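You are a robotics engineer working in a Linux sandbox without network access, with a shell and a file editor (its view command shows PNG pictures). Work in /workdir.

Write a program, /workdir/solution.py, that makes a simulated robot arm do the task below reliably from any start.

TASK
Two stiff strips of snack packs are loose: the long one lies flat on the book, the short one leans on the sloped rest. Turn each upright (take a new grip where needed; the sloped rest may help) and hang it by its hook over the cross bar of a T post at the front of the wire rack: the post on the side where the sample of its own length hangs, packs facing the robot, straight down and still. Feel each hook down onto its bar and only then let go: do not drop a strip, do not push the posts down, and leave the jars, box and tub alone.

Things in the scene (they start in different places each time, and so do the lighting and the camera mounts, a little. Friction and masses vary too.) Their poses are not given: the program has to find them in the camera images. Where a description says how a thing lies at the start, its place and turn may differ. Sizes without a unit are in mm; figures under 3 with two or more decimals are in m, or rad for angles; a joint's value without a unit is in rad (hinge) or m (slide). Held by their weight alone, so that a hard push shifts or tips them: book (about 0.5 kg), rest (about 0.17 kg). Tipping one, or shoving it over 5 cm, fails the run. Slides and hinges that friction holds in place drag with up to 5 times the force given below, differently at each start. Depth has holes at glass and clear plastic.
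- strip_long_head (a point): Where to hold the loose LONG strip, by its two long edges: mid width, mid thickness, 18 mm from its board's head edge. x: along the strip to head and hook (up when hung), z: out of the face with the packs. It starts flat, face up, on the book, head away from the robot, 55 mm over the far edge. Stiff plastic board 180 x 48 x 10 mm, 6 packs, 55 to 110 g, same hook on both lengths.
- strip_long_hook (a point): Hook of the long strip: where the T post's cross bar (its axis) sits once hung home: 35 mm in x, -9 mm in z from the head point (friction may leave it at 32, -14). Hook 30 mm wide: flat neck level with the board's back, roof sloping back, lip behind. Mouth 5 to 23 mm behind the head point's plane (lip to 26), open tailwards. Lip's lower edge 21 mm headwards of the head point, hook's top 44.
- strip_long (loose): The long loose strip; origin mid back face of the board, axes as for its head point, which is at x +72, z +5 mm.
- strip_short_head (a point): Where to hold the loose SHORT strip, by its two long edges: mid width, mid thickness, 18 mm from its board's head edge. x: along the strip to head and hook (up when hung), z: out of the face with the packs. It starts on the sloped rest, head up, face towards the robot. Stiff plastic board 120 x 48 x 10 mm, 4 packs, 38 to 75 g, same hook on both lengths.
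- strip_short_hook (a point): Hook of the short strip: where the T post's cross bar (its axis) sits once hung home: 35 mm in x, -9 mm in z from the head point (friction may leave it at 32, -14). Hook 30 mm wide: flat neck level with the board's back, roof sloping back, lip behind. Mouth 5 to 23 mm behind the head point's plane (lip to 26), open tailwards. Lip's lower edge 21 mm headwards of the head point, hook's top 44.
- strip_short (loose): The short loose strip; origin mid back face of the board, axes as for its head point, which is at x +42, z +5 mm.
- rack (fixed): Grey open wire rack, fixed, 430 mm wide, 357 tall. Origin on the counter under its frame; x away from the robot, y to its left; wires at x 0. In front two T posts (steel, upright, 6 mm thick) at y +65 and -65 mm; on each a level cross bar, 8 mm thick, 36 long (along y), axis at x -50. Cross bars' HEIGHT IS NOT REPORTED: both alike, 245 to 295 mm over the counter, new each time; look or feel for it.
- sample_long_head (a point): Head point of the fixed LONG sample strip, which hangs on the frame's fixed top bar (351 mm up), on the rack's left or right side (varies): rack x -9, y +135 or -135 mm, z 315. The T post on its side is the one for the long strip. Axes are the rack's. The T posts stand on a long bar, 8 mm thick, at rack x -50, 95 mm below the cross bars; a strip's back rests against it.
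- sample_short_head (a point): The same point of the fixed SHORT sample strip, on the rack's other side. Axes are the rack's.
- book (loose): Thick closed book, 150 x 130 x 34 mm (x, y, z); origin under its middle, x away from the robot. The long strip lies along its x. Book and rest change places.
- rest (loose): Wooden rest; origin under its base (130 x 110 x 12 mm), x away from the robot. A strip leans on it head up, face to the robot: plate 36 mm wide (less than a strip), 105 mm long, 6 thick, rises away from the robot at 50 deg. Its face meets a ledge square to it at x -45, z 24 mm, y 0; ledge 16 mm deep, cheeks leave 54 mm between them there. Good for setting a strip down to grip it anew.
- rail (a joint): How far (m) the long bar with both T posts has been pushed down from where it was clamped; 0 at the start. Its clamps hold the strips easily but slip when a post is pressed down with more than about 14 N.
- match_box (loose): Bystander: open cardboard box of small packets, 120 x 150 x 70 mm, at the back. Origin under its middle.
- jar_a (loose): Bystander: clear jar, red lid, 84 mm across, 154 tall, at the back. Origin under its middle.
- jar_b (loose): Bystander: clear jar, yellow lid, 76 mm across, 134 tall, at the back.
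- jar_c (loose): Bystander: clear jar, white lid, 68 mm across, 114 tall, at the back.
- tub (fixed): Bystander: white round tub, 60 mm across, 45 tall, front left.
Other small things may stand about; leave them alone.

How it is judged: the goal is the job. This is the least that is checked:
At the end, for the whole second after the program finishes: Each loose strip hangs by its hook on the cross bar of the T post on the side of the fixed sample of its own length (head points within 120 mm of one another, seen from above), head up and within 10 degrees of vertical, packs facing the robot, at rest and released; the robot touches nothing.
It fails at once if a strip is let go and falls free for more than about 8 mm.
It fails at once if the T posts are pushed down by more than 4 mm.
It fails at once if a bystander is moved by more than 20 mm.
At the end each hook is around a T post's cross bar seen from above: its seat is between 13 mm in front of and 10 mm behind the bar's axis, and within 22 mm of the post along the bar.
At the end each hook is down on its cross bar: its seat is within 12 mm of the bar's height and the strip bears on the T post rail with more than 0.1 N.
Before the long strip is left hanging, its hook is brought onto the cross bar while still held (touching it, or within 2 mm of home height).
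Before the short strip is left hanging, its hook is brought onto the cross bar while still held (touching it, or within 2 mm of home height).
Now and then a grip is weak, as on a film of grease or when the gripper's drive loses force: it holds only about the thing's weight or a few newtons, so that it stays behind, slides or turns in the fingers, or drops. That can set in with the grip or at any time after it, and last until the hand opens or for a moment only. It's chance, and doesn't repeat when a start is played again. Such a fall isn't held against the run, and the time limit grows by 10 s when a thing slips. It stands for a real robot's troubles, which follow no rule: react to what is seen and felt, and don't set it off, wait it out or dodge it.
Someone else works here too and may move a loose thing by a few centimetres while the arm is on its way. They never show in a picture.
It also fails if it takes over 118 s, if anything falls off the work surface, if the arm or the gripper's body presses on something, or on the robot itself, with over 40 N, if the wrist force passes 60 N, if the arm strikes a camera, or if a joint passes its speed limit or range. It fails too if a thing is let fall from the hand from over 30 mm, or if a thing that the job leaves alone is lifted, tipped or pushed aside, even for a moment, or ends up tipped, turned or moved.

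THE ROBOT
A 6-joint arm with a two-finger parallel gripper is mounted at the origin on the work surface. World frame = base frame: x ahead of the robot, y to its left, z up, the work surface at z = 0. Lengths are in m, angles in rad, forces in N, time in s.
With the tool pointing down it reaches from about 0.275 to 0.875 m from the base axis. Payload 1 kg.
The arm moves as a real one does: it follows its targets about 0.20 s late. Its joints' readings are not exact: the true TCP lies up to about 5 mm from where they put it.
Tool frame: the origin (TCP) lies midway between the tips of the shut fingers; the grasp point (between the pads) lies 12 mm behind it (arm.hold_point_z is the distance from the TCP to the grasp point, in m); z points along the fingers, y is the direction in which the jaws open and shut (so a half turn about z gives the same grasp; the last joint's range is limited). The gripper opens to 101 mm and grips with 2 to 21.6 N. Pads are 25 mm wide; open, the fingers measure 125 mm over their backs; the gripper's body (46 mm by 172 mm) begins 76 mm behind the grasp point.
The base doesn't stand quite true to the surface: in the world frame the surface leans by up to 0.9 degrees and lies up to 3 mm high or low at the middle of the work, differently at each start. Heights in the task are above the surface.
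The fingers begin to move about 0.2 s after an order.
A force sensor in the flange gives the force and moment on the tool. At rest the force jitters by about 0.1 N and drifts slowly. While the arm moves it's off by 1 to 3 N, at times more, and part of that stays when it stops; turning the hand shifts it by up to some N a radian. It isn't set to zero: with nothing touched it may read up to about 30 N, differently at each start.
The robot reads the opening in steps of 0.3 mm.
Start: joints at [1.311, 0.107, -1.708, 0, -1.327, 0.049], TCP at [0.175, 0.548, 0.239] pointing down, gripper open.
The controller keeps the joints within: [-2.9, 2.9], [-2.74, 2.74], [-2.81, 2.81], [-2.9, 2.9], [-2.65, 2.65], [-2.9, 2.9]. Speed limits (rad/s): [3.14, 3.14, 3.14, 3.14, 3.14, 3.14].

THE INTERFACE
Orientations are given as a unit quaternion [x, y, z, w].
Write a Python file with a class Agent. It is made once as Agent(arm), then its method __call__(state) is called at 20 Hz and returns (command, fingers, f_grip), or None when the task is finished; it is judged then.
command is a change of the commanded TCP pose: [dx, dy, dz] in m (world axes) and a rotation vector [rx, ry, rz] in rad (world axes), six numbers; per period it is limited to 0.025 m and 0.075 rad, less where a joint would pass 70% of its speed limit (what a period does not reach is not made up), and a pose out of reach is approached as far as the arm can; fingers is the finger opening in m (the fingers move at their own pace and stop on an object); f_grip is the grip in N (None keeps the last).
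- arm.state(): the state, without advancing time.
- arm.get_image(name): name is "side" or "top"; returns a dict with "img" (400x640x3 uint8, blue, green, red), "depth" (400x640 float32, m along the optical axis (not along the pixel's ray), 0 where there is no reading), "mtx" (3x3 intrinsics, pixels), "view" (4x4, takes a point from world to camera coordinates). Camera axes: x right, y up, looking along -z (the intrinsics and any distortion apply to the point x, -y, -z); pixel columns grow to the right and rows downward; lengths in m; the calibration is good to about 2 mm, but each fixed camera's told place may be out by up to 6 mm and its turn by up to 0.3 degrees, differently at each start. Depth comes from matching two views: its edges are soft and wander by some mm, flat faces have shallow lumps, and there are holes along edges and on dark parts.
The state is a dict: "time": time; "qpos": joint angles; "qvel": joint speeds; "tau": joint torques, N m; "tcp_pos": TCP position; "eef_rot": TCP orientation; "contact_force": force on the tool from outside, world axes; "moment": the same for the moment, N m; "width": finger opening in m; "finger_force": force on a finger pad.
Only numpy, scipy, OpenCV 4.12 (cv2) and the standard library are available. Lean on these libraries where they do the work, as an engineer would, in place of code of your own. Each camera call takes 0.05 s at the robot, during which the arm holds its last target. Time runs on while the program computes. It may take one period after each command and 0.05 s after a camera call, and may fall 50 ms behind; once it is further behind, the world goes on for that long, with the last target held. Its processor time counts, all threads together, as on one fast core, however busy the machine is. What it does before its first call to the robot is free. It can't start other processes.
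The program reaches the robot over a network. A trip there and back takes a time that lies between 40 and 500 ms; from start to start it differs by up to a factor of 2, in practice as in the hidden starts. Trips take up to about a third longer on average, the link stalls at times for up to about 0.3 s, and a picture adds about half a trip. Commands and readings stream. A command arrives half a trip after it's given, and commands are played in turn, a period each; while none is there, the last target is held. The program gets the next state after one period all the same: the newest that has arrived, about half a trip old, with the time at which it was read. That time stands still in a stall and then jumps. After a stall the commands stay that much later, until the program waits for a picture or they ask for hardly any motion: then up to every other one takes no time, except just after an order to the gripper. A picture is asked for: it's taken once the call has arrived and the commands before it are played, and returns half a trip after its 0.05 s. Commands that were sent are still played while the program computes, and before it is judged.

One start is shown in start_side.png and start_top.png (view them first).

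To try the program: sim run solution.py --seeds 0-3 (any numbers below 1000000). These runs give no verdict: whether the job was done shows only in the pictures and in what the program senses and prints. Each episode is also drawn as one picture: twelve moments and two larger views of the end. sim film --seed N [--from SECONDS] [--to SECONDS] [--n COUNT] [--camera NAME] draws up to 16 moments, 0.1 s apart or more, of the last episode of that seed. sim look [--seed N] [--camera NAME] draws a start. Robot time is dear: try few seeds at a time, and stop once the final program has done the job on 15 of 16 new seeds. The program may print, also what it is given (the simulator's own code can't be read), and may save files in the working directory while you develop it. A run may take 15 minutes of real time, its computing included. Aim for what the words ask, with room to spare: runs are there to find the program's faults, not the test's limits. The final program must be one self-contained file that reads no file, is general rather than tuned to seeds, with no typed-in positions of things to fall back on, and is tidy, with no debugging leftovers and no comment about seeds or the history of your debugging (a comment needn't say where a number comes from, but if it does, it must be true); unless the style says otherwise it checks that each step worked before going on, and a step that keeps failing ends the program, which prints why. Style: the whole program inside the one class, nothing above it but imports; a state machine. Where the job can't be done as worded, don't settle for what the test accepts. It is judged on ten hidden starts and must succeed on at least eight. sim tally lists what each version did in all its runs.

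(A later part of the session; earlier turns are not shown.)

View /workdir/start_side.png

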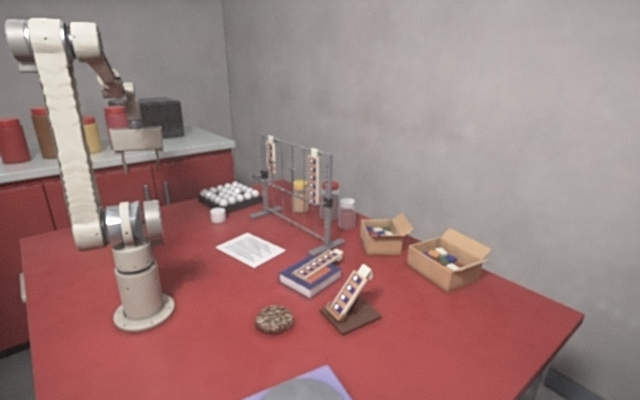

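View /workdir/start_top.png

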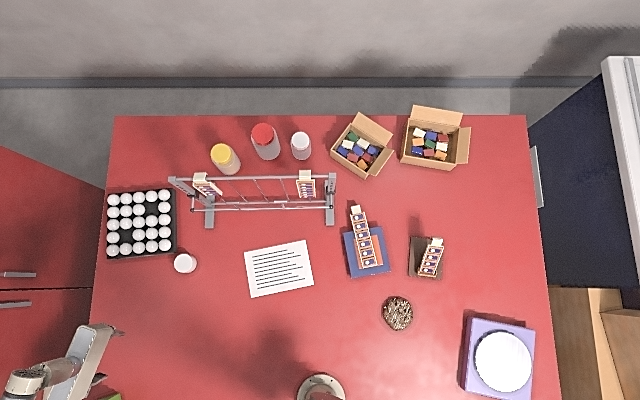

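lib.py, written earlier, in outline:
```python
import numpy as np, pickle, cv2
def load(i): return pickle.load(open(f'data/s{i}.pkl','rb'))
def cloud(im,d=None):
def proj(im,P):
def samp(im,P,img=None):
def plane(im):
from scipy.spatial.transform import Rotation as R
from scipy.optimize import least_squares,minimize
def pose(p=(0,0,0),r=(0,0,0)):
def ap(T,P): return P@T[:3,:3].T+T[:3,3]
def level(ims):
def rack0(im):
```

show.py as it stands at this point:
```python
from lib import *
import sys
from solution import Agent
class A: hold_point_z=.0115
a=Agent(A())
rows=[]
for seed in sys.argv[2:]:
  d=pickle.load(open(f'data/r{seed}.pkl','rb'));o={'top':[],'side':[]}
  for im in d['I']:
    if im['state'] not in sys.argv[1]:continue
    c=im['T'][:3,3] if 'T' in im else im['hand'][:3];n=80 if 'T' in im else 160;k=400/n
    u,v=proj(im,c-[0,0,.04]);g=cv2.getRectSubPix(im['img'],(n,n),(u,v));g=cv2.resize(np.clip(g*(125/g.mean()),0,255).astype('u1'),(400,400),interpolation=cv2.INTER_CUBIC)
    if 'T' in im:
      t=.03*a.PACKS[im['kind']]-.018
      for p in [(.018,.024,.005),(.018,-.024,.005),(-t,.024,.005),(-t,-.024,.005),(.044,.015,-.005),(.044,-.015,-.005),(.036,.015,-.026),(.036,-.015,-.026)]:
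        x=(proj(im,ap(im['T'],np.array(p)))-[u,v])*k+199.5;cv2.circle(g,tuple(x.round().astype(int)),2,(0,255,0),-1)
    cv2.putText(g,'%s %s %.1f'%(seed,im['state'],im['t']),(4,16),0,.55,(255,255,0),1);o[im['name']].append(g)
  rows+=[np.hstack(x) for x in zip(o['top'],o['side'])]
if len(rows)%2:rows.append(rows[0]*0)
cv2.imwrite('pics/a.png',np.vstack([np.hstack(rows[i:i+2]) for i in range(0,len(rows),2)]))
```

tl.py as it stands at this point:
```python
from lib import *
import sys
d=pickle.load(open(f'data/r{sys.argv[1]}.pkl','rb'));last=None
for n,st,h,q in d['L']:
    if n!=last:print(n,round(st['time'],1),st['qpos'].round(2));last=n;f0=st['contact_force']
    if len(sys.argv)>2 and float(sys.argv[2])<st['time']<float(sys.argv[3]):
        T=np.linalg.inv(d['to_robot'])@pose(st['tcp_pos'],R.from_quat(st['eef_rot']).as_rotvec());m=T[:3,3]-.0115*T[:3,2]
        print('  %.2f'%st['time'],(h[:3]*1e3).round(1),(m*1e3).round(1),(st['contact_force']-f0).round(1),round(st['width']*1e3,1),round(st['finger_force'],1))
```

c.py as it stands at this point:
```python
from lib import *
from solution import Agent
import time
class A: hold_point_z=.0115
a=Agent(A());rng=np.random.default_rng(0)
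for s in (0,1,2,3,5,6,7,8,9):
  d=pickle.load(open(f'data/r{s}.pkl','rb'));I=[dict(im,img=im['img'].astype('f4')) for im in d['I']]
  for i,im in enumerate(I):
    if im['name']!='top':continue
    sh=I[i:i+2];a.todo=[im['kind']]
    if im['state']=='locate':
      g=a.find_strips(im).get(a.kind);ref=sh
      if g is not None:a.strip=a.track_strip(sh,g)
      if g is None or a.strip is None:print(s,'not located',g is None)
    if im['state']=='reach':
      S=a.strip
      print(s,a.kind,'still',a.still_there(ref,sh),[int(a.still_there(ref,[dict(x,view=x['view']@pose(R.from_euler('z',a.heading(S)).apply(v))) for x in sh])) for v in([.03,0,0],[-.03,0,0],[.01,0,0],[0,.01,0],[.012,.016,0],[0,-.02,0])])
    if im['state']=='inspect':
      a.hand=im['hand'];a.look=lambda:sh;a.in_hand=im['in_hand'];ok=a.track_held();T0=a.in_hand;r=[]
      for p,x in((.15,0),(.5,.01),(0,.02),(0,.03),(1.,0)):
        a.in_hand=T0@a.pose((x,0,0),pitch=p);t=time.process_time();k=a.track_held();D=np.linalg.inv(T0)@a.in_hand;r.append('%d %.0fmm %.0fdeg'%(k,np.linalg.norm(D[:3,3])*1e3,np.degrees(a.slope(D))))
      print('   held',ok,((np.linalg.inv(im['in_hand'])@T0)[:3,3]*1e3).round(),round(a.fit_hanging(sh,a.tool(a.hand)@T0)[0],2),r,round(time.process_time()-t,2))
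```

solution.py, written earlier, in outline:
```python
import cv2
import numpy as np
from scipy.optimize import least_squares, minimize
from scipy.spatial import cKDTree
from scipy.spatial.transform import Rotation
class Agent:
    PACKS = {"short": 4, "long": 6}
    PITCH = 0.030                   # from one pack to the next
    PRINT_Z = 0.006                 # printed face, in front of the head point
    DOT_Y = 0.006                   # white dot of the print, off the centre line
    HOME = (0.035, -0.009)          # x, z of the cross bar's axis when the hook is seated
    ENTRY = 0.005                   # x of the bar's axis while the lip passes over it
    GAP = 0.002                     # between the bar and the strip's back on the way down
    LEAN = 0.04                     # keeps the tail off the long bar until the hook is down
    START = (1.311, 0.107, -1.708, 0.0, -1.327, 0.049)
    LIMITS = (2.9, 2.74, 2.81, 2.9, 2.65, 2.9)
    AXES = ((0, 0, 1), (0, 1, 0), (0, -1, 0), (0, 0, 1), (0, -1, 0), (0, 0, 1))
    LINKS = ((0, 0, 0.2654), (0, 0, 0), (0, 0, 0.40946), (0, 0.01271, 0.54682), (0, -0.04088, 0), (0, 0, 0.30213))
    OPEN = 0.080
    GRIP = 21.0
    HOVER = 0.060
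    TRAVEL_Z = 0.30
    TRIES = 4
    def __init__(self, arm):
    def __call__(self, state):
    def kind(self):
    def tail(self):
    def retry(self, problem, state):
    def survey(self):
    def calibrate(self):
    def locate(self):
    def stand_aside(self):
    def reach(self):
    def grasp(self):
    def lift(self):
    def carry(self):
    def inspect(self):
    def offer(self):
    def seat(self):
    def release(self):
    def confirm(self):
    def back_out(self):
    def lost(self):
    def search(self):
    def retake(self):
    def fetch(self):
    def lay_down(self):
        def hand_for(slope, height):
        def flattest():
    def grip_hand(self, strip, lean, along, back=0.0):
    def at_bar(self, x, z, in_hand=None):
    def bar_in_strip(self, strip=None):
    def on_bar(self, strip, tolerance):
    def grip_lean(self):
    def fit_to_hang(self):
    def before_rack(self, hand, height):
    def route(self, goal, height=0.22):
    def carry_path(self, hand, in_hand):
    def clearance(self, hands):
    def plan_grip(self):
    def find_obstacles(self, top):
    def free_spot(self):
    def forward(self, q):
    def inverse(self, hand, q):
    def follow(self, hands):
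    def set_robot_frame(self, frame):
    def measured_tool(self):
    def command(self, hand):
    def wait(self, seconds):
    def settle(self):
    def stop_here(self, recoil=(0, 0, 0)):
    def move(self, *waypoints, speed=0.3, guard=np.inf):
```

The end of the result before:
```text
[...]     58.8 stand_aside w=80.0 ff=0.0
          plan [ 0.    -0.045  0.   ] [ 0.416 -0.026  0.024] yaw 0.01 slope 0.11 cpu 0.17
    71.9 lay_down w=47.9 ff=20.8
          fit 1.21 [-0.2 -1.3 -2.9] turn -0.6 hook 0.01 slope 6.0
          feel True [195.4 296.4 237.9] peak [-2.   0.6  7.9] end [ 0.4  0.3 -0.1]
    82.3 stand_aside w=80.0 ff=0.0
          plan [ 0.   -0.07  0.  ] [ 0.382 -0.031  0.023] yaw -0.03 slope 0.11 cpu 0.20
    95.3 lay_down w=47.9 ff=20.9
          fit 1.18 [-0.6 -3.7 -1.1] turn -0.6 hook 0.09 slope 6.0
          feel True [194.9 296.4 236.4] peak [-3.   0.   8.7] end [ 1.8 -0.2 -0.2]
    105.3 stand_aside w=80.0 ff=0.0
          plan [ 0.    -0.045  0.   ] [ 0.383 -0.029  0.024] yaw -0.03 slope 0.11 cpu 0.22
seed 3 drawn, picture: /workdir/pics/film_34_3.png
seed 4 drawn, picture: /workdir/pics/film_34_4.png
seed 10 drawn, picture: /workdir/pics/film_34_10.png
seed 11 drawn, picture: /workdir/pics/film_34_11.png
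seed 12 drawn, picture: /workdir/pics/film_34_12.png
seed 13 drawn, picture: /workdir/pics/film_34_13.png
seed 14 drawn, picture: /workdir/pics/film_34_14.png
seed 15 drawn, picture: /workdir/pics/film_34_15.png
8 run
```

```bash
cd /workdir; cat > pk.py <<'E'
from lib import *
import sys
for s in sys.argv[1:]:
  d=pickle.load(open(f'data/r{s}.pkl','rb'));last=None;out=[]
  for n,st,h,q in d['L']:
    if n!=last:last=n;f0=st['contact_force'];out.append([n,0,None,0])
    f=st['contact_force']-f0
    if np.linalg.norm(f)>out[-1][1]:out[-1][1:]=np.linalg.norm(f),f.round(1),st['time']
  print(s,[(n,round(t,1),f.tolist()) for n,m,f,t in out if m>8])
E
python3 pk.py 10 11 15; python3 show.py reach,lay_down 11 10;  python3 tl.py 11 45.6 50 | grep '^ ' | awk 'NR%3==0'
```

View /workdir/pics/film_34_11.png

View /workdir/pics/a.png

```text
10 [('lay_down', 23.7, [-3.3, 0.4, 8.7]), ('offer', 45.1, [-14.2, 0.6, 4.8])]
11 [('grasp', 44.7, [-6.8, 0.7, 16.7]), ('fetch', 47.6, [4.7, -1.2, -9.2])]
15 [('grasp', 43.0, [-8.4, 1.2, 17.5]), ('fetch', 44.8, [3.9, -1.3, -8.9]), ('lay_down', 80.6, [-2.3, 0.2, 8.1]), ('lay_down', 103.7, [-2.6, 0.5, 9.5])]
  45.73 [ 521.9 -175.6   38.2] [ 526.  -177.2   46.9] [-6.9  0.5 16.5] 80.0 8.3
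  45.86 [ 521.9 -175.6   38.2] [ 526.  -177.2   46.9] [-6.8  1.1 16.5] 80.0 8.3
  46.02 [ 521.9 -175.6   38.2] [ 526.  -177.2   46.9] [-6.9  0.7 16.4] 80.0 8.3
  46.17 [ 521.9 -175.6   38.2] [ 526.  -177.2   46.9] [-6.8  0.9 16.4] 80.0 8.3
  46.33 [ 521.9 -175.6   38.2] [ 526.  -177.2   46.9] [-6.9  0.7 16.3] 80.0 8.3
  46.48 [ 521.9 -175.6   38.2] [ 526.  -177.2   46.9] [-7.1  0.5 16.5] 80.0 8.3
  46.62 [ 521.9 -175.6   38.2] [ 527.7 -175.    46.9] [-2.8  4.2 14.7] 70.2 7.2
  46.78 [ 521.9 -175.6   38.2] [ 529.2 -174.6   47. ] [-1.5  4.2 12.8] 48.1 6.8
  46.92 [ 521.9 -175.6   38.2] [ 529.6 -175.6   47.1] [-1.5  3.  11.5] 47.9 27.3
  47.05 [ 521.9 -175.6   42.9] [ 529.6 -175.7   47.1] [-0.1 -0.3 -0.1] 47.9 27.3
  47.21 [ 521.9 -175.6   53.2] [ 529.6 -175.7   47.1] [ 0.2 -0.2 -0.3] 47.9 27.3
  47.38 [ 521.9 -175.6   63.5] [ 529.6 -175.7   47.1] [ 0.2 -0.6  0.3] 47.9 27.3
  47.53 [ 521.9 -175.6   68.2] [ 529.4 -175.8   47.3] [ 3.7 -0.7 -6.8] 47.9 23.3
  47.68 [ 521.9 -175.6   70.1] [ 522.4 -175.1   47.8] [-1.2  0.3 -0.9] 47.9 21.0
  47.81 [ 521.9 -175.6   79.6] [ 520.1 -174.5   52.6] [-1.2  0.5 -2. ] 47.9 20.9
  47.98 [ 521.9 -175.6   96.3] [ 521.1 -175.1   62.9] [-1.   0.9 -1.1] 47.9 21.0
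  48.13 [ 515.  -174.9  117.1] [ 521.2 -175.3   67.8] [-1.2  0.9 -2. ] 47.9 21.0
  48.27 [ 497.4 -172.9  139.9] [ 520.8 -175.1   72.8] [-1.5  0.9 -1.7] 47.9 20.9
  48.44 [ 476.9 -170.7  166.4] [ 521.4 -175.5   88. ] [-1.   0.6 -2.1] 47.9 20.9
  48.56 [ 454.  -168.1  196. ] [ 520.4 -175.5  102.7] [-0.5  0.3 -1.6] 47.9 21.0
  48.72 [ 429.2 -165.4  228. ] [ 510.  -174.6  126.2] [-0.9 -0.6 -1.3] 47.9 20.9
  48.88 [ 403.  -162.5  261.9] [ 490.2 -172.2  153.1] [-0.8  0.1 -2. ] 47.9 21.0
  49.02 [ 375.9 -159.5  296.8] [ 470.4 -170.1  179.6] [-0.6  0.5 -1.5] 47.9 20.9
  49.15 [ 348.9 -126.6  300. ] [ 451.  -167.9  204.9] [ 1.  -0.5 -2. ] 47.9 20.9
  49.34 [325.9 -96.3 300. ] [ 418.9 -164.4  246.7] [-1.7  0.5 -0.4] 47.9 21.0
  49.48 [313.7 -80.  280.6] [ 395.8 -162.   277. ] [-0.6 -0.2 -0.3] 47.9 21.0
  49.63 [313.7 -80.  238.3] [ 367.  -143.3  299.7] [-1.8  0.1 -0.2] 47.9 20.9
  49.78 [313.7 -80.  198.5] [ 340.1 -113.6  305. ] [-1.2  0.4 -0.9] 47.9 20.9
  49.93 [313.7 -80.  162. ] [322.2 -89.9 299.8] [-0.7  1.6 -0.2] 47.9 20.9
```

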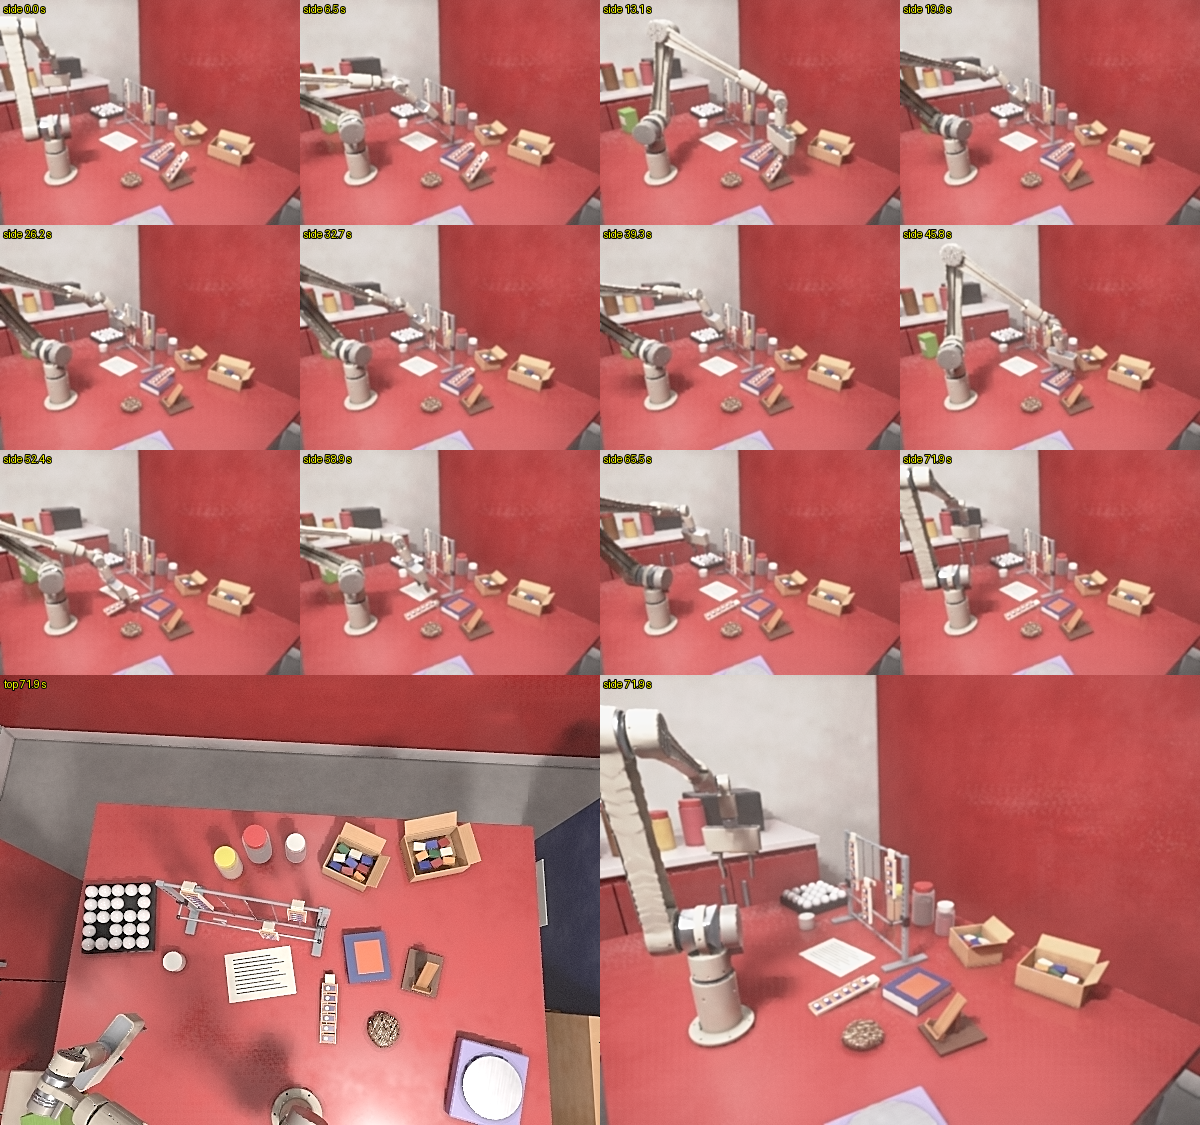

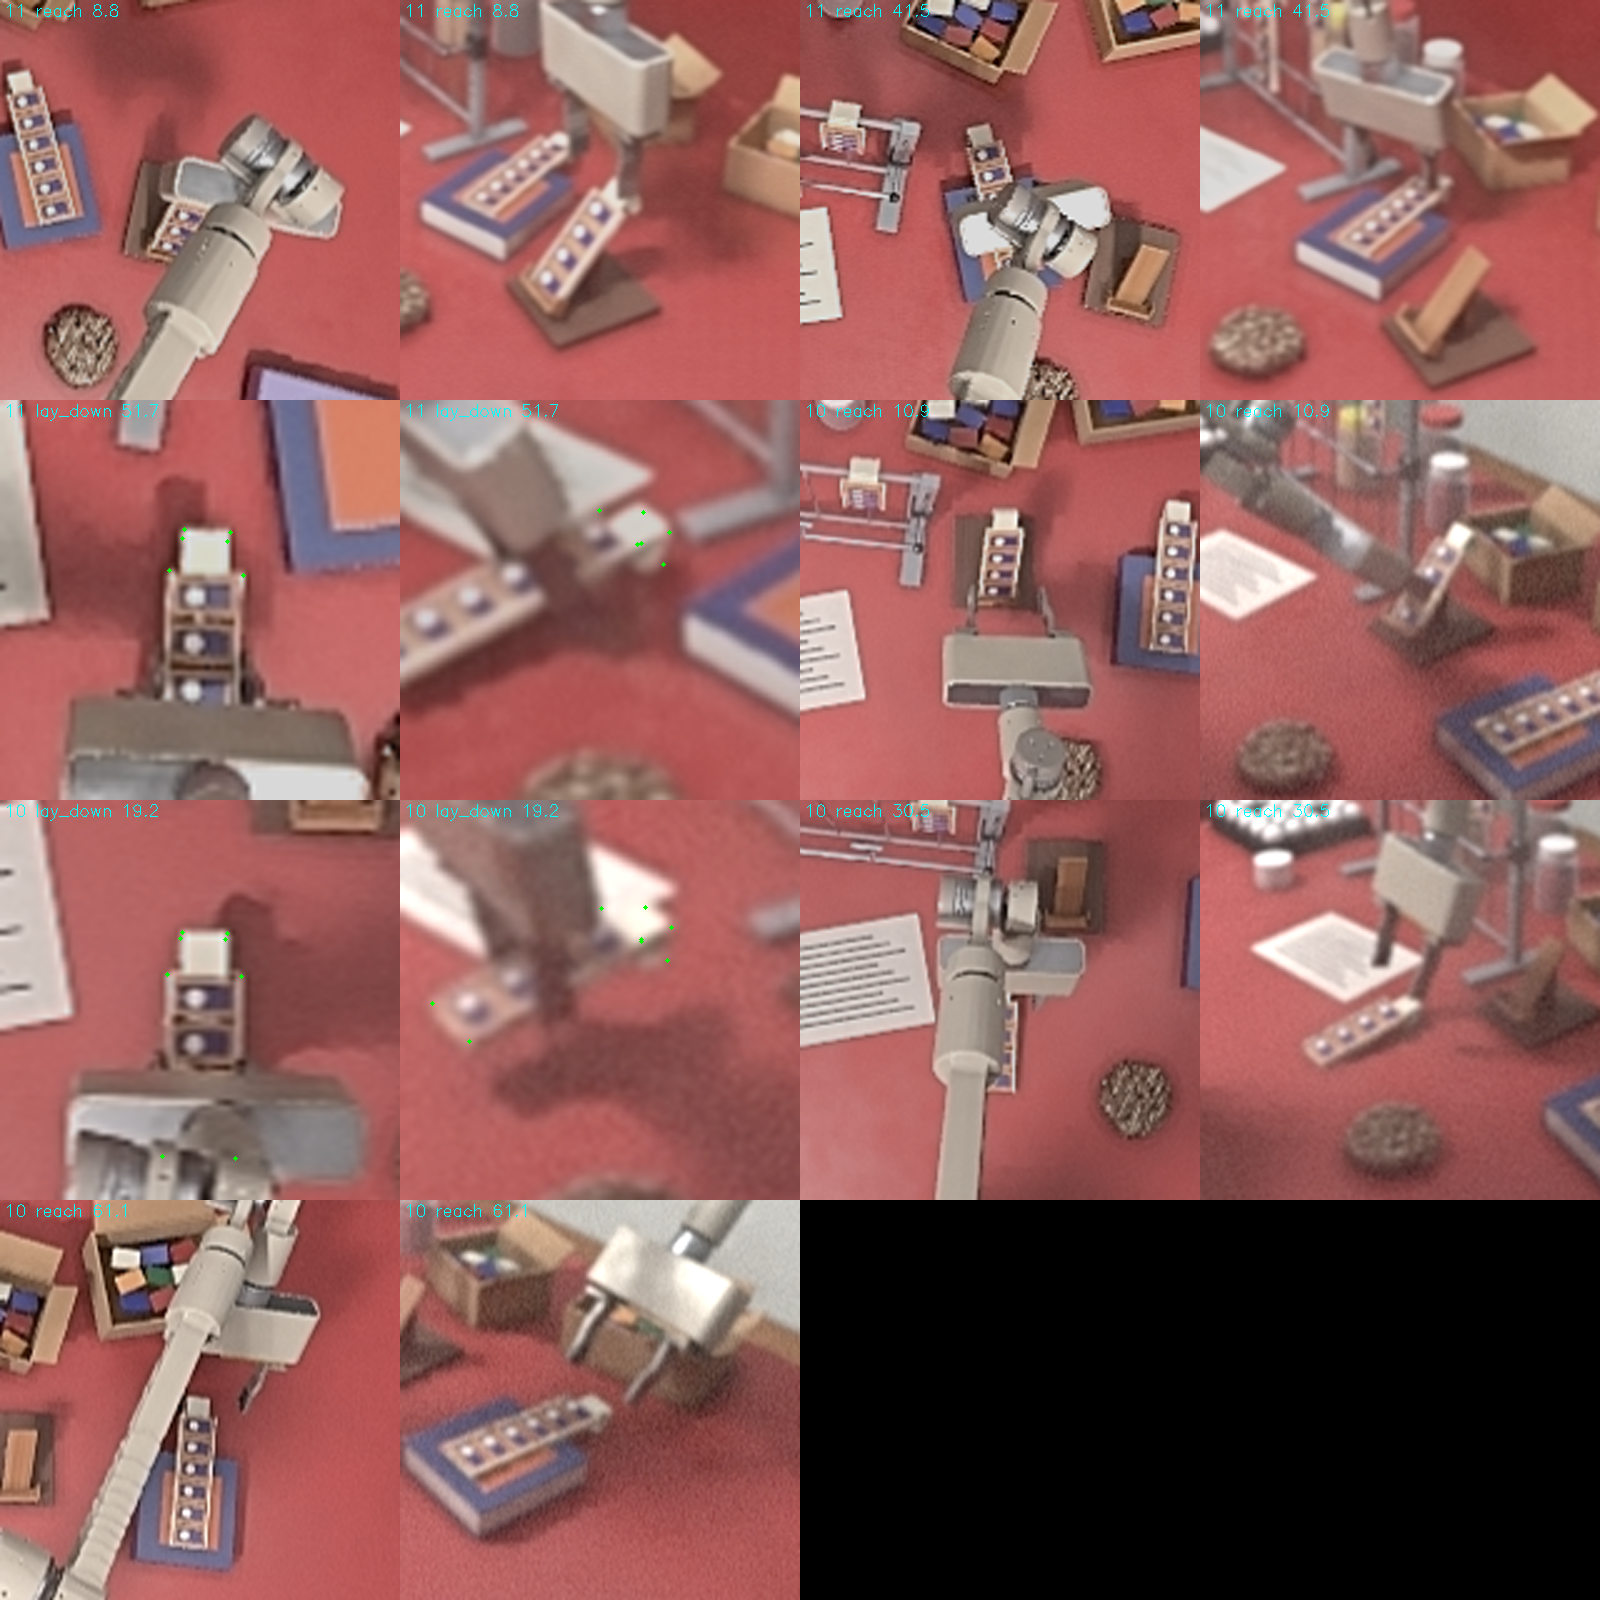

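```bash
cd /workdir; cat > c.py <<'E'
from lib import *
from solution import Agent
class A: hold_point_z=.0115
def get(s):
  d=pickle.load(open(f'data/r{s}.pkl','rb'));a=Agent(A());a.rack=d['rack'];a.posts=d['posts'];a.to_robot=d['to_robot']
  return a,d,[dict(im,img=im['img'].astype('f4')) for im in d['I']]
if __name__=='__main__':
 a,d,I=get(11);a.todo=['long'];top=I[-2]
 rows=a.dot_rows(top);print(len(rows),a.find_strips(top).keys())
 for r in rows[:3]:print(r[:3,3],a.slope(r),a.pack_matcher(top,r,range(-6,7))(a.refine_strip([top],r,(-1,0,1),3)).round(2))
 g=a.find_strips(top).get('long')
 if g is not None:
  T=a.refine_strip(I[-2:],g,range(6),5);print(T[:3,3],a.slope(T),[a.pack_matcher(s,T,range(-1,7))(T).round(2) for s in I[-2:]])
 o=[]
 for s in range(16):
  a,d,I=get(s);top,side=I[:2];z=[im['T'][2,3] for im in I if im['state']=='confirm' and 'T' in im];h=np.mean(z)+.035
  hs=np.arange(.235,.305,.0005);steel=np.log(cv2.GaussianBlur(side["img"][...,1],(0,0),.5)+10);light=np.log(cv2.GaussianBlur(top["img"][...,2],(0,0),1.2)+10);pale=a.paleness(top)
  rail=a.grid([0],np.linspace(-.19,.19,60),[-.095]);cross=a.grid([0],np.r_[-.079:-.05:.004,.051:.08:.004],[0]);knobs=a.grid([0],[-.205,.205],[-.095]);up=np.array([0,0,.009]);sc=[]
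  for x in hs:
    T=a.rack@a.pose((-.05,0,x));sc.append([2*a.contrast(side,steel,T,rail,up).mean(),a.contrast(side,steel,T,cross,up).mean(),-a.contrast(top,light,T,knobs,np.array([0,.01,0])).mean(),.5*a.contrast(top,pale,T,rail,np.array([.007,0,0])).mean()])
  sc=np.array(sc);print(s,round(h,4),round((a.posts['long'][2]-h)*1e3,1),((hs[sc.argmax(0)]-h)*1e3).round(1),sc.max(0).round(2))
  if s in(3,4,12,14,15,13):
    Z,Y=np.mgrid[.1:-.3:-.001,.25:-.25:-.001];g=a.sample(side,side['img'],a.apply(a.rack,np.stack([Y*0-.05,Y,Z+h],-1)));g=np.clip(g*130/g.mean(),0,255);g[[100,195],::8]=(0,255,0);o.append(g)
 cv2.imwrite('pics/a.png',np.vstack([np.hstack(o[:3]),np.hstack(o[3:])]).astype('u1'))
 for s,k in((10,'short'),(11,'long'),(15,'long')):
  a,d,I=get(s);a.todo=[k];i=[i for i,m in enumerate(I) if m['state']=='locate' and m['kind']==k][0];sh=I[i:i+2]
  L=min(d['L'],key=lambda l:abs(l[1]['time']-sh[0]['t']));a.now=L[1];a.joints=L[3];a.hand=sh[0]['hand']
  a.strip=a.track_strip(sh,a.find_strips(sh[0])[k]);a.obstacles=a.find_obstacles(sh[0])
  for lean,al in[(np.radians(x),0) for x in(48,36,25,15)]+[(.45,-.015),(0,-.045),(0,-.07),(-.3,-.07)]:
    h,hv=a.grip_hand(a.strip,lean,al),a.grip_hand(a.strip,lean,al,.06);wi=a.route(hv);wo=a.carry_path(h,np.linalg.inv(a.tool(h))@a.strip)
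    print(s,round(lean,2),al,'at %.0f hover %.0f in %.0f out %.0f'%tuple(1e3*a.clearance(x) for x in([h,h],[hv,h],wi[-3:],[h]+wo[:2])),a.follow([a.hand]+wi+[h]) is not None,a.follow([a.hand]+wi+[h]+wo))
E
python3 c.py
```

View /workdir/pics/a.png

```text
5 dict_keys([])
[ 0.3294 -0.0813  0.0165] 0.12803255784922946 [-0.1  -0.16 -0.24 -0.08 -0.16  0.82  0.85  0.81  0.75  0.75  0.51 -0.18 -0.11]
[ 0.2995 -0.0808  0.0173] 0.03863750165228876 [-0.16 -0.23 -0.1  -0.18  0.81  0.82  0.79  0.7   0.55  0.35 -0.16 -0.16 -0.11]
[ 0.2412 -0.0808  0.0088] 0.22403378008852318 [-0.03 -0.1   0.63  0.77  0.78  0.75  0.77  0.46 -0.18 -0.05 -0.01 -0.16 -0.11]
0 0.2764 0.6 [-1.4  0.6 -4.9  3.6] [0.73 0.46 0.41 0.31]
1 0.2876 0.4 [3.4 1.9 0.4 1.4] [0.6  0.13 0.41 0.4 ]
2 0.2553 3.7 [-0.3  0.2 -0.3 -4.3] [0.37 0.56 0.41 0.18]
3 0.2703 2.7 [ 4.7  2.2 -7.8 -2.3] [0.39 0.3  0.43 0.19]
4 0.285 3.5 [ 5.5  5.  19.5  2. ] [0.17 0.12 0.39 0.31]
5 0.2658 1.7 [ 0.7  2.7 34.7  1.7] [0.61 0.34 0.43 0.25]
6 0.2802 1.3 [  5.3 -33.7   2.8   5.8] [0.23 0.06 0.27 0.4 ]
7 0.2462 2.3 [ 3.3  2.3 -4.2  1.8] [0.16 0.19 0.47 0.34]
8 0.2686 1.9 [7.9 6.4 0.4 1.9] [0.24 0.14 0.38 0.23]
9 0.289 1.0 [ -4.   -1.  -13.    2.5] [0.75 0.2  0.26 0.3 ]
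10 0.2791 1.4 [ -0.1 -14.6   5.9  -1.6] [0.24 0.05 0.26 0.34]
11 0.2485 2.5 [10.   7.5  5.5  4.5] [0.23 0.07 0.39 0.3 ]
12 0.2792 8.3 [ 2.3  0.8  7.8 -5.2] [0.15 0.1  0.42 0.22]
13 0.278 1.0 [-9. -6. -5. -2.] [0.64 0.36 0.4  0.19]
14 0.2851 4.9 [ 7.4  4.9 -3.6 -1.1] [0.21 0.12 0.45 0.13]
15 0.2814 5.6 [ 7.6  5.1 -5.9  0.1] [0.1  0.17 0.35 0.19]
10 0.84 0 at 5 hover 5 in 11 out 5 True [ 0.4366 -0.5158 -2.3391 -0.4645 -0.7571  0.7736]
10 0.63 0 at 12 hover 12 in 26 out 12 True [ 0.4816 -0.6087 -2.4955 -0.8123 -0.6059  1.1012]
10 0.44 0 at 14 hover 14 in 43 out 13 True [ 0.4828 -0.6562 -2.6268 -1.2831 -0.5148  1.5407]
10 0.26 0 at 15 hover 15 in 46 out 14 True [ 0.4402 -0.6503 -2.7161 -1.8206 -0.5127  2.0405]
10 0.45 -0.015 at 14 hover 14 in 37 out 14 True [ 0.4767 -0.6349 -2.6385 -1.3119 -0.5006  1.5784]
10 0 -0.045 at 0 hover 0 in 0 out 0 True None
10 0 -0.07 at 0 hover 0 in 0 out 0 True None
10 -0.3 -0.07 at 0 hover 0 in 0 out 0 True None
11 0.84 0 at 14 hover 14 in 0 out 2 True [ 0.7913 -0.3161 -2.2914 -0.7443 -0.8428  1.3181]
11 0.63 0 at 12 hover 12 in 0 out 2 True [ 0.8506 -0.3417 -2.4123 -1.1042 -0.8103  1.6605]
11 0.44 0 at 12 hover 12 in 0 out 3 True [ 0.8834 -0.3182 -2.4992 -1.444  -0.8533  1.9863]
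11 0.26 0 at 12 hover 12 in 0 out 10 True [ 0.8974 -0.2498 -2.5514 -1.7197 -0.9582  2.2574]
11 0.45 -0.015 at 12 hover 12 in 1 out 8 True [ 0.8786 -0.2938 -2.5059 -1.4572 -0.8401  2.0159]
11 0 -0.045 at 16 hover 16 in 16 out 16 True [ 0.8917  0.0884 -2.564  -2.0691 -1.2822  2.7112]
11 0 -0.07 at 24 hover 24 in 24 out 24 True [ 0.8918  0.1751 -2.5517 -2.087  -1.3184  2.7787]
11 -0.3 -0.07 at 53 hover 53 in 59 out 50 True None
15 0.84 0 at 15 hover 15 in 2 out 7 True [ 0.7772 -0.2382 -2.1455 -0.6877 -0.872   1.2471]
15 0.63 0 at 25 hover 25 in 2 out 11 True [ 0.8332 -0.2716 -2.2726 -1.0387 -0.8163  1.574 ]
15 0.44 0 at 37 hover 37 in 3 out 11 True [ 0.8639 -0.2625 -2.3673 -1.3822 -0.8369  1.8961]
15 0.26 0 at 43 hover 43 in 6 out 11 True [ 0.8765 -0.2151 -2.4285 -1.6695 -0.9211  2.1685]
15 0.45 -0.015 at 43 hover 43 in 4 out 12 True [ 0.8606 -0.2431 -2.3755 -1.3909 -0.8245  1.9205]
15 0 -0.045 at 14 hover 14 in 14 out 14 True [ 0.8729  0.0497 -2.4714 -2.0466 -1.2047  2.6124]
15 0 -0.07 at 14 hover 14 in 14 out 14 True [ 0.8738  0.1212 -2.4668 -2.0674 -1.2364  2.6751]
15 -0.3 -0.07 at 22 hover 22 in 24 out 22 True None
```

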